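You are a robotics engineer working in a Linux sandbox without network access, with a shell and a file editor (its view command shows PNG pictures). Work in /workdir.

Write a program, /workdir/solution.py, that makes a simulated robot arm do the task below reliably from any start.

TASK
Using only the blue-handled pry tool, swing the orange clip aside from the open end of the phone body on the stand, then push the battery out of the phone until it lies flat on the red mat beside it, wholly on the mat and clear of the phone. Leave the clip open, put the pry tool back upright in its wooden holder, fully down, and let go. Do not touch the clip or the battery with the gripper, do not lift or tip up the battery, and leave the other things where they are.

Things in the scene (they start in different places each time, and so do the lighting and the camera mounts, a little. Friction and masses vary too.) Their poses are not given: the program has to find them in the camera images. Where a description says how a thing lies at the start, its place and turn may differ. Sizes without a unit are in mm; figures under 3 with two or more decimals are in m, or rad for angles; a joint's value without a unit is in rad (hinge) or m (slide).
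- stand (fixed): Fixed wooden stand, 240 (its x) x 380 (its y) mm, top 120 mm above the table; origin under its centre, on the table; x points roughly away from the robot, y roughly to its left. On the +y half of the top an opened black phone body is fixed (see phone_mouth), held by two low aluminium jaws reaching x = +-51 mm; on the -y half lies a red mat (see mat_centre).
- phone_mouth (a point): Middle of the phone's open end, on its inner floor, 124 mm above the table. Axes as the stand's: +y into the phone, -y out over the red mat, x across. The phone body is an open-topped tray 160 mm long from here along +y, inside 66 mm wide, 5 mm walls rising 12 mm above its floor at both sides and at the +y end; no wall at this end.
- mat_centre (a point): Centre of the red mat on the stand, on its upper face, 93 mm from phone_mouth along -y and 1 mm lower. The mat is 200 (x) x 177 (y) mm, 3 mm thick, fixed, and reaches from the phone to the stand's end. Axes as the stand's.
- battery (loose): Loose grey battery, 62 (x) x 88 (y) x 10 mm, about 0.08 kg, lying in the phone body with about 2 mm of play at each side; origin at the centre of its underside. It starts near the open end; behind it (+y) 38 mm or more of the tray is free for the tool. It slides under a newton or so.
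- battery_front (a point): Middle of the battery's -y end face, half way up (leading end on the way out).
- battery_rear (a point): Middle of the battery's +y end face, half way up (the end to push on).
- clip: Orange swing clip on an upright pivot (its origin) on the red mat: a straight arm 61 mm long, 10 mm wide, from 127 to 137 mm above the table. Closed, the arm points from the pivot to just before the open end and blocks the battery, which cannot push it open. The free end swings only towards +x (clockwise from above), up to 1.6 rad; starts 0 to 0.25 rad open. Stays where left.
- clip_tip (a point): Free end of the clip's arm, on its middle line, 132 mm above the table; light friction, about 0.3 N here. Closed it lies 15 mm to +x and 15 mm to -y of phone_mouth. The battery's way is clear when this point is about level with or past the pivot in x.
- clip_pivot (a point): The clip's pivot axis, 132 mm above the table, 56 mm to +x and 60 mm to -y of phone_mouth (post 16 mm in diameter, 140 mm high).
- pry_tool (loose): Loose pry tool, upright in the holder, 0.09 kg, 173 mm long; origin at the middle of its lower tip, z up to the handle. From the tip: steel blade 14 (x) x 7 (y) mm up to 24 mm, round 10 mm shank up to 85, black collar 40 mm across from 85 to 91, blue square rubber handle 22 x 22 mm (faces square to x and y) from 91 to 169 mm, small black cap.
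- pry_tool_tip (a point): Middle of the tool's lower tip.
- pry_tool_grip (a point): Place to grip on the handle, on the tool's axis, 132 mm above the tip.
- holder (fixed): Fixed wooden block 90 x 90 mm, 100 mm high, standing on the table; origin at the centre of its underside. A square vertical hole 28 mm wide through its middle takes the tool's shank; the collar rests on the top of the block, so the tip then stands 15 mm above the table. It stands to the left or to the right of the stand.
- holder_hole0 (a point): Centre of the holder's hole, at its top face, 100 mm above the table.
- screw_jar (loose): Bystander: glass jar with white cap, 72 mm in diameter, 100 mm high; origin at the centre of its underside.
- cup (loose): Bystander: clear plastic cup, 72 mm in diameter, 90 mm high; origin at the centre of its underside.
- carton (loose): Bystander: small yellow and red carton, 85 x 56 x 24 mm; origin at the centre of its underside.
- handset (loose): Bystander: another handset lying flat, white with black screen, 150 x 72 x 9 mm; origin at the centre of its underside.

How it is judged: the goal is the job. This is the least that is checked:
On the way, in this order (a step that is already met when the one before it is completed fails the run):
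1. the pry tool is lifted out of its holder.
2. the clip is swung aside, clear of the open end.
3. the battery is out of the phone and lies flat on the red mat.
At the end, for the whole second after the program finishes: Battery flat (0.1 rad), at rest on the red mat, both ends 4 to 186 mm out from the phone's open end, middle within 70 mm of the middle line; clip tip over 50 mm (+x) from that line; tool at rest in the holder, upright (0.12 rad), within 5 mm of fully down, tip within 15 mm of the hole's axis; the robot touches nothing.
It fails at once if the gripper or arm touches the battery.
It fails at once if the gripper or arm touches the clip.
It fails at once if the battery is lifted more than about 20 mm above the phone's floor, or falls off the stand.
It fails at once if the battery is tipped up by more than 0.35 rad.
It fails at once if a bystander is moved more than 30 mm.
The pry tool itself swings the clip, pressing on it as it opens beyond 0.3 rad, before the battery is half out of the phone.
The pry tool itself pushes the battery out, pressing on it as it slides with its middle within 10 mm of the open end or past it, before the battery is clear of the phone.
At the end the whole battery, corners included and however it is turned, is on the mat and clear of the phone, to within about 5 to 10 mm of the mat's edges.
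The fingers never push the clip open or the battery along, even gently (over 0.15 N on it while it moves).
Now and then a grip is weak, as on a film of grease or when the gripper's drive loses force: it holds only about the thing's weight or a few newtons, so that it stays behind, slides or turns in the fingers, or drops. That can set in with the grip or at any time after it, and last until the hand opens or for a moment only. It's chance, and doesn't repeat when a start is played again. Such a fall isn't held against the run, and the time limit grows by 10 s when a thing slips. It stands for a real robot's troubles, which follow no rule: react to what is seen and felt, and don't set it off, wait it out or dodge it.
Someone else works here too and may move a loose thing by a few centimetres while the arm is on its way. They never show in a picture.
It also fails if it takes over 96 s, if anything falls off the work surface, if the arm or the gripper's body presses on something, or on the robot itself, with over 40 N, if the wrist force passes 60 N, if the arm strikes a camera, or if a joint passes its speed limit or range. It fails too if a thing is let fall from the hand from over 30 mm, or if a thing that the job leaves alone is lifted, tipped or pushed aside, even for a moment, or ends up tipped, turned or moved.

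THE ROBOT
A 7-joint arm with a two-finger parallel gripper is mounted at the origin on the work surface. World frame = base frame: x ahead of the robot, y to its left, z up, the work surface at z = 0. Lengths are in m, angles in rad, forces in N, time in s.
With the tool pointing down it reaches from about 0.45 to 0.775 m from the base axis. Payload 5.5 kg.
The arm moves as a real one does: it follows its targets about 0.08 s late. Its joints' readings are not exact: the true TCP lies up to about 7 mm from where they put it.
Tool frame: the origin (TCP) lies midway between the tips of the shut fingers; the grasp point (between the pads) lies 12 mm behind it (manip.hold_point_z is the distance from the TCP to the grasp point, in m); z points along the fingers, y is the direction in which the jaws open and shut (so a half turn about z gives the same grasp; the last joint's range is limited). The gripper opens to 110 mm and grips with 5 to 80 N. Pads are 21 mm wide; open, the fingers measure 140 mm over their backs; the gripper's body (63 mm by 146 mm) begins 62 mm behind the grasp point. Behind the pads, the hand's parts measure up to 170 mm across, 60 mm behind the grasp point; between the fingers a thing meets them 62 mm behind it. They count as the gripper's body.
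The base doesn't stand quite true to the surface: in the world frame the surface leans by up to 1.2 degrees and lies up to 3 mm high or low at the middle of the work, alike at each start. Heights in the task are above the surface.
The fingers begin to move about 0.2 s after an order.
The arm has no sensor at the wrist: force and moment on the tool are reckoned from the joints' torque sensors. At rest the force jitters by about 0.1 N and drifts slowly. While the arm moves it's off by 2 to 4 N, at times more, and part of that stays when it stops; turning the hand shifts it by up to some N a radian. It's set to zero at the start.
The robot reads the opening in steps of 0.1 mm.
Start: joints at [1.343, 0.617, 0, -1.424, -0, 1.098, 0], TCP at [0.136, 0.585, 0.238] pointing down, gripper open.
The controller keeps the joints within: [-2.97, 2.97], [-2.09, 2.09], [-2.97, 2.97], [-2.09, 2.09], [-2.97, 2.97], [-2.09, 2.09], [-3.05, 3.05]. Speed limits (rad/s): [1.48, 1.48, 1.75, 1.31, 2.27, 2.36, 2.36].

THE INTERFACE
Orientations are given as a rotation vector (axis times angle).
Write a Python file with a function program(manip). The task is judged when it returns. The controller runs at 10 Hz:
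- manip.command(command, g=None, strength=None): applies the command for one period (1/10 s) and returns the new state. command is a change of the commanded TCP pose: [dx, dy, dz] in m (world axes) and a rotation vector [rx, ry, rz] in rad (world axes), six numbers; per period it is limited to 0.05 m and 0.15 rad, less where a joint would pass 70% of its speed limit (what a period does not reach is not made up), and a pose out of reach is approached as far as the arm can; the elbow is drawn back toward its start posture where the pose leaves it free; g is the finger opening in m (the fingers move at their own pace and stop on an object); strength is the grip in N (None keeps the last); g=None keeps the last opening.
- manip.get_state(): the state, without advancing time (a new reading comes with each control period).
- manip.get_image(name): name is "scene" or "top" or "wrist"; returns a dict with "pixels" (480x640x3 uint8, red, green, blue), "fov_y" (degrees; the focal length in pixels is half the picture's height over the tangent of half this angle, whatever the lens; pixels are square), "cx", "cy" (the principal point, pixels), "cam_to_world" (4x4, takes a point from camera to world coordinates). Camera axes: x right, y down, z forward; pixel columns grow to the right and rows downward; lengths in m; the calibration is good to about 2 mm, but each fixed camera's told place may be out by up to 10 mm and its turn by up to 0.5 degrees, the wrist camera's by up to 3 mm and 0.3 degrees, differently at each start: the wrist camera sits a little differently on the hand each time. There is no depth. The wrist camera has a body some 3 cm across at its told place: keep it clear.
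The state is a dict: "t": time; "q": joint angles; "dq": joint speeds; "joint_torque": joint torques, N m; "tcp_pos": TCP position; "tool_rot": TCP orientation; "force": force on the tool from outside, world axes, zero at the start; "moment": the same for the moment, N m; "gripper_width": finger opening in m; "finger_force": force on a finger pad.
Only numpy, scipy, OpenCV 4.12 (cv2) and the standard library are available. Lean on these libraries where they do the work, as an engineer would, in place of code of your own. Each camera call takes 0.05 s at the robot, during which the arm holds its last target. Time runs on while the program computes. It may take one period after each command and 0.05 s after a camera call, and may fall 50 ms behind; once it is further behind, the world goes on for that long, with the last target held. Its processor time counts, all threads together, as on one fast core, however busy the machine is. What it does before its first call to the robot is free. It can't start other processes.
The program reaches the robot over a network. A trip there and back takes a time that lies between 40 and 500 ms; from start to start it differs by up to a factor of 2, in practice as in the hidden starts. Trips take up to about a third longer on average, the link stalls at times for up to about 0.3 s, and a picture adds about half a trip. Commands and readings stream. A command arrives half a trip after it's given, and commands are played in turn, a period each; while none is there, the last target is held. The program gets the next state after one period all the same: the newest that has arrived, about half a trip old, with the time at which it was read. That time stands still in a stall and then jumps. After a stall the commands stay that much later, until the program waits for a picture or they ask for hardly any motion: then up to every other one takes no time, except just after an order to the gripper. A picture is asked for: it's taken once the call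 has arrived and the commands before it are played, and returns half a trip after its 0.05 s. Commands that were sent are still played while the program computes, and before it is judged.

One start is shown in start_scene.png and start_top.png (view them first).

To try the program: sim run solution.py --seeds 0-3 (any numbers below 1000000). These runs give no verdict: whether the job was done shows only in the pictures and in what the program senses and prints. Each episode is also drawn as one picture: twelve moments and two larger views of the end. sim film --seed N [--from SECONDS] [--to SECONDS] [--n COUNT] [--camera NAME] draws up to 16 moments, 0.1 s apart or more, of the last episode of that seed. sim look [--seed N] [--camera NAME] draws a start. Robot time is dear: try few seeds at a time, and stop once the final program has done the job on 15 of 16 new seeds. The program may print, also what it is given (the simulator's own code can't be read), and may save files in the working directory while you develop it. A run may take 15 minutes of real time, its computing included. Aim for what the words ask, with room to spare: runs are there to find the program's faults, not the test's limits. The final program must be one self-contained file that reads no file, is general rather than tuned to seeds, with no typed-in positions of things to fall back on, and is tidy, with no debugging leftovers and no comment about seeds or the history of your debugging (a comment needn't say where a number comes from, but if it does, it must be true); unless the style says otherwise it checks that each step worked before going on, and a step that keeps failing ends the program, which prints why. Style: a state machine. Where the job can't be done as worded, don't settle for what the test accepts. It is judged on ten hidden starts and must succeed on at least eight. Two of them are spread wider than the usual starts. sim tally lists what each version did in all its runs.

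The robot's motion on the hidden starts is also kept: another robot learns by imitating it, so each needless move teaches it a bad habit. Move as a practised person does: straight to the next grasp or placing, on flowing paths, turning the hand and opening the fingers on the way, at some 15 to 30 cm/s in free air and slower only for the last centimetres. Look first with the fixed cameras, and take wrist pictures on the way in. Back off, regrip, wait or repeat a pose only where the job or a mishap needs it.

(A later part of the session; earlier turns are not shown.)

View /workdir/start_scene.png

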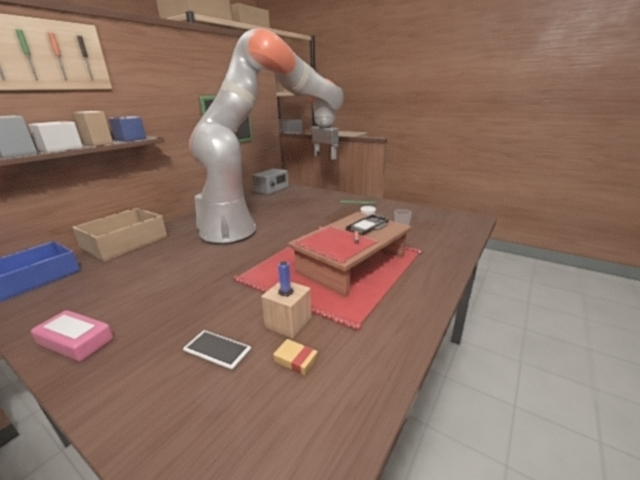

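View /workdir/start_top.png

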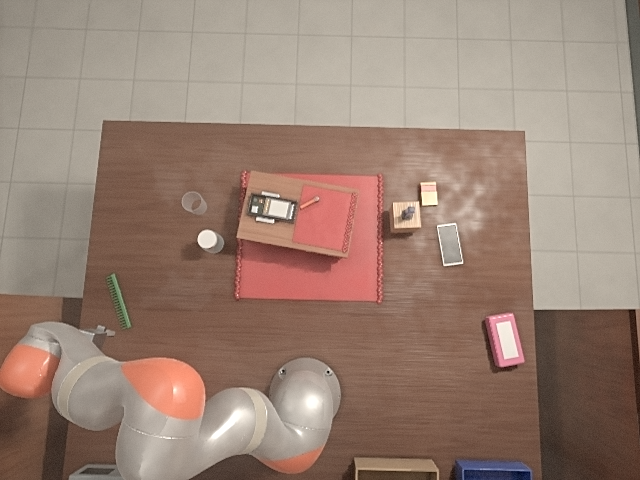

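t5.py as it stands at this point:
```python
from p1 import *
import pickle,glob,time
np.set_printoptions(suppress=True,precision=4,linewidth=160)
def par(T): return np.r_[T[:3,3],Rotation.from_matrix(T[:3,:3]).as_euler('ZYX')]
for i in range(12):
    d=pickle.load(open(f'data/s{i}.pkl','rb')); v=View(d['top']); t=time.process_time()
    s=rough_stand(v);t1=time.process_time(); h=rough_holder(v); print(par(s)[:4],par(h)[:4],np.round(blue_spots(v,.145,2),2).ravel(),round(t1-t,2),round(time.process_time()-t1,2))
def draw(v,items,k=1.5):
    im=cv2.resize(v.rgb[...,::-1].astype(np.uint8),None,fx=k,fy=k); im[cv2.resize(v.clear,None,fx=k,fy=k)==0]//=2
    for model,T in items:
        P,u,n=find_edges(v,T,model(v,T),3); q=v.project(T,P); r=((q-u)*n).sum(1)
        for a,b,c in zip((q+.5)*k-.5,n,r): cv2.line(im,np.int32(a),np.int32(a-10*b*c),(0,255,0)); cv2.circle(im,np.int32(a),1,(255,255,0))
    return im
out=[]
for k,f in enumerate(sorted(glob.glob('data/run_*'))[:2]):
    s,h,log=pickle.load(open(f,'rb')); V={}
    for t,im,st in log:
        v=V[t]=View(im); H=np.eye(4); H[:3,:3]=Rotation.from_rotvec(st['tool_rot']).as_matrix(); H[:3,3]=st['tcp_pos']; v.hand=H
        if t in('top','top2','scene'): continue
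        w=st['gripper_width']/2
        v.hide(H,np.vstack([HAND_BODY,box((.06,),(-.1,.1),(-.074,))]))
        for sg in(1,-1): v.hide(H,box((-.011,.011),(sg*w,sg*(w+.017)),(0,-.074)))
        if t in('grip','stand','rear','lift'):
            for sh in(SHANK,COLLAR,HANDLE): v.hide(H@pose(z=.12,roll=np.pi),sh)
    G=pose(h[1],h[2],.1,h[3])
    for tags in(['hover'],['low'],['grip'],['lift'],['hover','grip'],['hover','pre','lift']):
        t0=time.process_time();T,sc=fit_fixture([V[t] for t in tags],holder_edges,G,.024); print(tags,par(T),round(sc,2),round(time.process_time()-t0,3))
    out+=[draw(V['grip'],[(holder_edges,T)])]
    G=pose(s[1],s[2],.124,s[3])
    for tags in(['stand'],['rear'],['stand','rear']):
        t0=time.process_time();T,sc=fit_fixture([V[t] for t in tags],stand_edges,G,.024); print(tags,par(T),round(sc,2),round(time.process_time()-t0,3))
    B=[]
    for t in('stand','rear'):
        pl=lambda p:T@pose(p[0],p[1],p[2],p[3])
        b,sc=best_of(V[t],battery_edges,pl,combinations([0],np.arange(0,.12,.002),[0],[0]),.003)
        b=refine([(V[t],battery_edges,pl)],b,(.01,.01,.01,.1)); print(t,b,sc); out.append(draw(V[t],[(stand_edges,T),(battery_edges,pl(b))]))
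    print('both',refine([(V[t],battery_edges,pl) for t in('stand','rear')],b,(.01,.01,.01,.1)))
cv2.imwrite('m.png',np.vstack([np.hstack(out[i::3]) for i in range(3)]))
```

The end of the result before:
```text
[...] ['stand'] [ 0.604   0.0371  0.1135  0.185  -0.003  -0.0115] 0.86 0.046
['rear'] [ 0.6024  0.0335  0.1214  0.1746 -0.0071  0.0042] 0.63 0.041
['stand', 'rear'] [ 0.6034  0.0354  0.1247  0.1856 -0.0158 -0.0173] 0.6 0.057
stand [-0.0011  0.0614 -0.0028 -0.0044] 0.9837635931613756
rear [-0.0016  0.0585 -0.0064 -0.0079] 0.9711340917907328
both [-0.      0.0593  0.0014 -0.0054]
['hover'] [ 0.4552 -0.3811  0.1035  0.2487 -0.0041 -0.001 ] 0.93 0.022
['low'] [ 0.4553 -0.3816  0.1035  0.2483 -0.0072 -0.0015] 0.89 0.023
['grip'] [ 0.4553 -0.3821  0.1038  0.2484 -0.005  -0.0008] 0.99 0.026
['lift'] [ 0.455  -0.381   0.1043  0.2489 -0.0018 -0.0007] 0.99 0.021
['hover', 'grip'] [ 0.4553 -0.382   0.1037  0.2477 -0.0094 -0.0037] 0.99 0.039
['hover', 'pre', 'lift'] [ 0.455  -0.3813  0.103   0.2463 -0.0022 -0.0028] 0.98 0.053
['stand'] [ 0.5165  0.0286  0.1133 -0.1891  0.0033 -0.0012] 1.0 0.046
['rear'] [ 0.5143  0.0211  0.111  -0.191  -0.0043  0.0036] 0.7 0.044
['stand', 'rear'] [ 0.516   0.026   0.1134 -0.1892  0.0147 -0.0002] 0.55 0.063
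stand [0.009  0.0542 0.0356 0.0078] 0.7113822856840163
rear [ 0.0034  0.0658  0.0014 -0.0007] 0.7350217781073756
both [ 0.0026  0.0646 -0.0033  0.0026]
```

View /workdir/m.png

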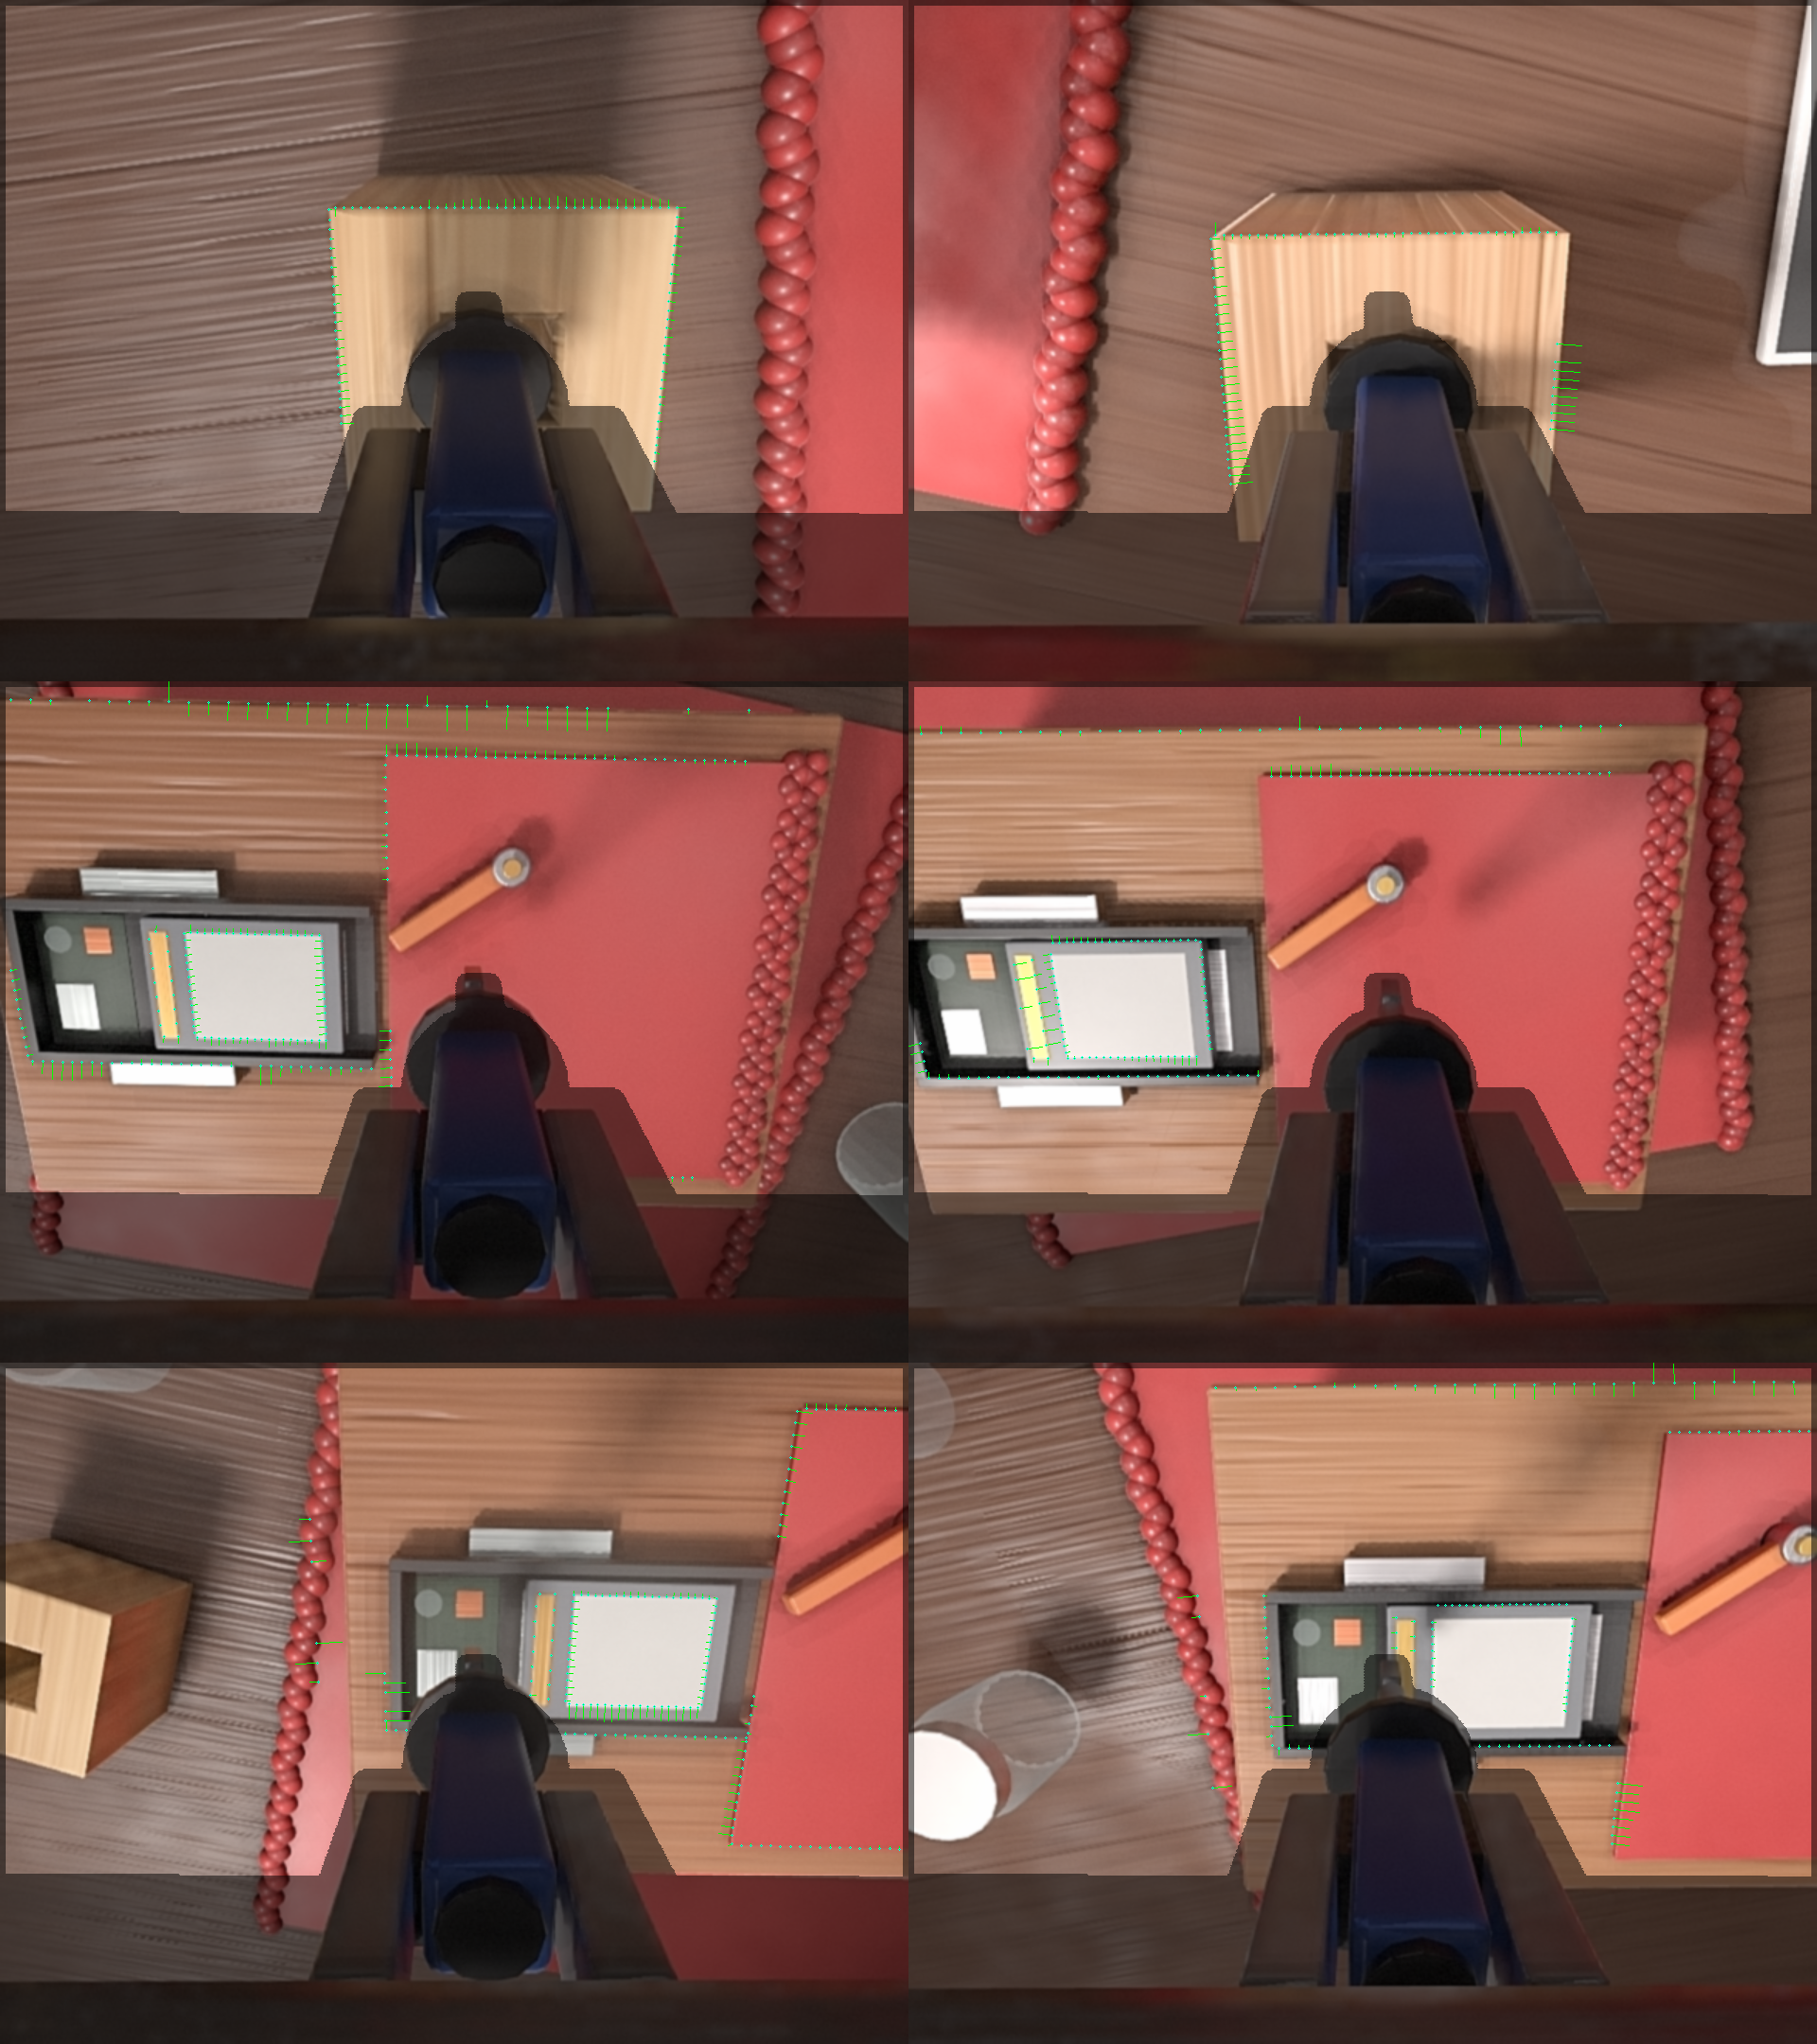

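```bash
cd /workdir; sed -i 's/^HAND_BODY = .*/HAND_BODY = box((-0.0315, 0.0315), (-0.073, 0.073), (-0.087,))/' p1.py
cat > t6.py <<'E'
exec(open('t5.py').read().split("for i in range(12)")[0])
def load(f):
    s,h,log=pickle.load(open(f,'rb')); V={}
    for t,im,st in log:
        v=V[t]=View(im); H=np.eye(4); H[:3,:3]=Rotation.from_rotvec(st['tool_rot']).as_matrix(); H[:3,3]=st['tcp_pos']; v.hand=H
        if t in('top','top2','scene'): continue
        w=st['gripper_width']/2; v.clear[428:]=0
        for sg in(1,-1): v.hide(H,box((-.011,.011),(sg*w,sg*(w+.017)),(0,-.074)))
        if t in('grip','stand','rear','lift'):
            for sh in(SHANK,COLLAR,HANDLE): v.hide(H@pose(z=.12,roll=np.pi),sh)
    return s,h,V
if __name__=='__main__':
  out=[]
  for f in sorted(glob.glob('data/run_*'))[:2]:
    s,h,V=load(f); vs=[V['stand'],V['rear']]; print(par(np.linalg.inv(vs[0].hand)@vs[0].camera))
    G=pose(s[1],s[2],.124,s[3])
    T,_=fit_fixture(vs,lambda v,T:outline(v,T,MAT,RED,lambda x,y,z:y>-.16),G,.024); print('mat',par(T))
    pl=lambda p:T@pose(*p[:4])
    b,sc=best_of(vs[0],battery_edges,pl,combinations(span(.004,.002),np.arange(0,.12,.002),[0],[0]),.003)
    def pl2(p):
        A=T@pose(*p[:4]); return A@np.diag([p[4],p[5],1,1])
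    m=lambda v,T:outline(v,T,BATTERY_LABEL,LIGHT,spacing=3)
    b=refine([(v,m,pl2) for v in vs],np.r_[b,1,1],(.01,.01,.01,.1,.3,.3),reaches=(5,3,3)); print(b)
    for v in vs: print(' single',refine([(v,m,pl)],b[:4],(.01,.01,.1,.1),reaches=(5,3,3)))
    for z in(-.001,.010):
      o=[]
      for v in vs:
        im=plan_view(v,T@pose(z=z),np.arange(.13,-.1299,-.0005),np.arange(.22,-.2199,-.0005),v.rgb)[...,::-1].astype(np.uint8).copy()
        for y in(.2,.19,.16,0,-.1,-.18): cv2.line(im,(int(round((.22-y)/.0005)),0),(int(round((.22-y)/.0005)),520),(0,255,0))
        for x in(.12,.1,.038,-.038,-.1,-.12): cv2.line(im,(0,int(round((.13-x)/.0005))),(200,int(round((.13-x)/.0005))),(0,255,0))
        o.append(im)
      out.append(np.hstack(o))
  cv2.imwrite('m.png',np.vstack(out))
E
python3 t6.py
```

View /workdir/m.png

```text
[-0.072   0.0057 -0.1368 -1.5716 -0.0018 -0.2901]
mat [ 0.604   0.036   0.1259  0.1794 -0.0137 -0.0024]
[-0.0012  0.0597 -0.0012 -0.0021  0.9994  0.9688]
 single [-0.0027  0.0619 -0.0074 -0.0009]
 single [-0.0026  0.0581 -0.0076 -0.0029]
[-0.072   0.0057 -0.1368 -1.5716 -0.0018 -0.2901]
mat [ 0.516   0.0269  0.1241 -0.193  -0.0117  0.0026]
[-0.0031  0.0665 -0.0003  0.0046  1.1044  0.9667]
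 single [-0.0096  0.0705 -0.0102  0.0086]
 single [-0.0022  0.0653 -0.0076 -0.0059]
```

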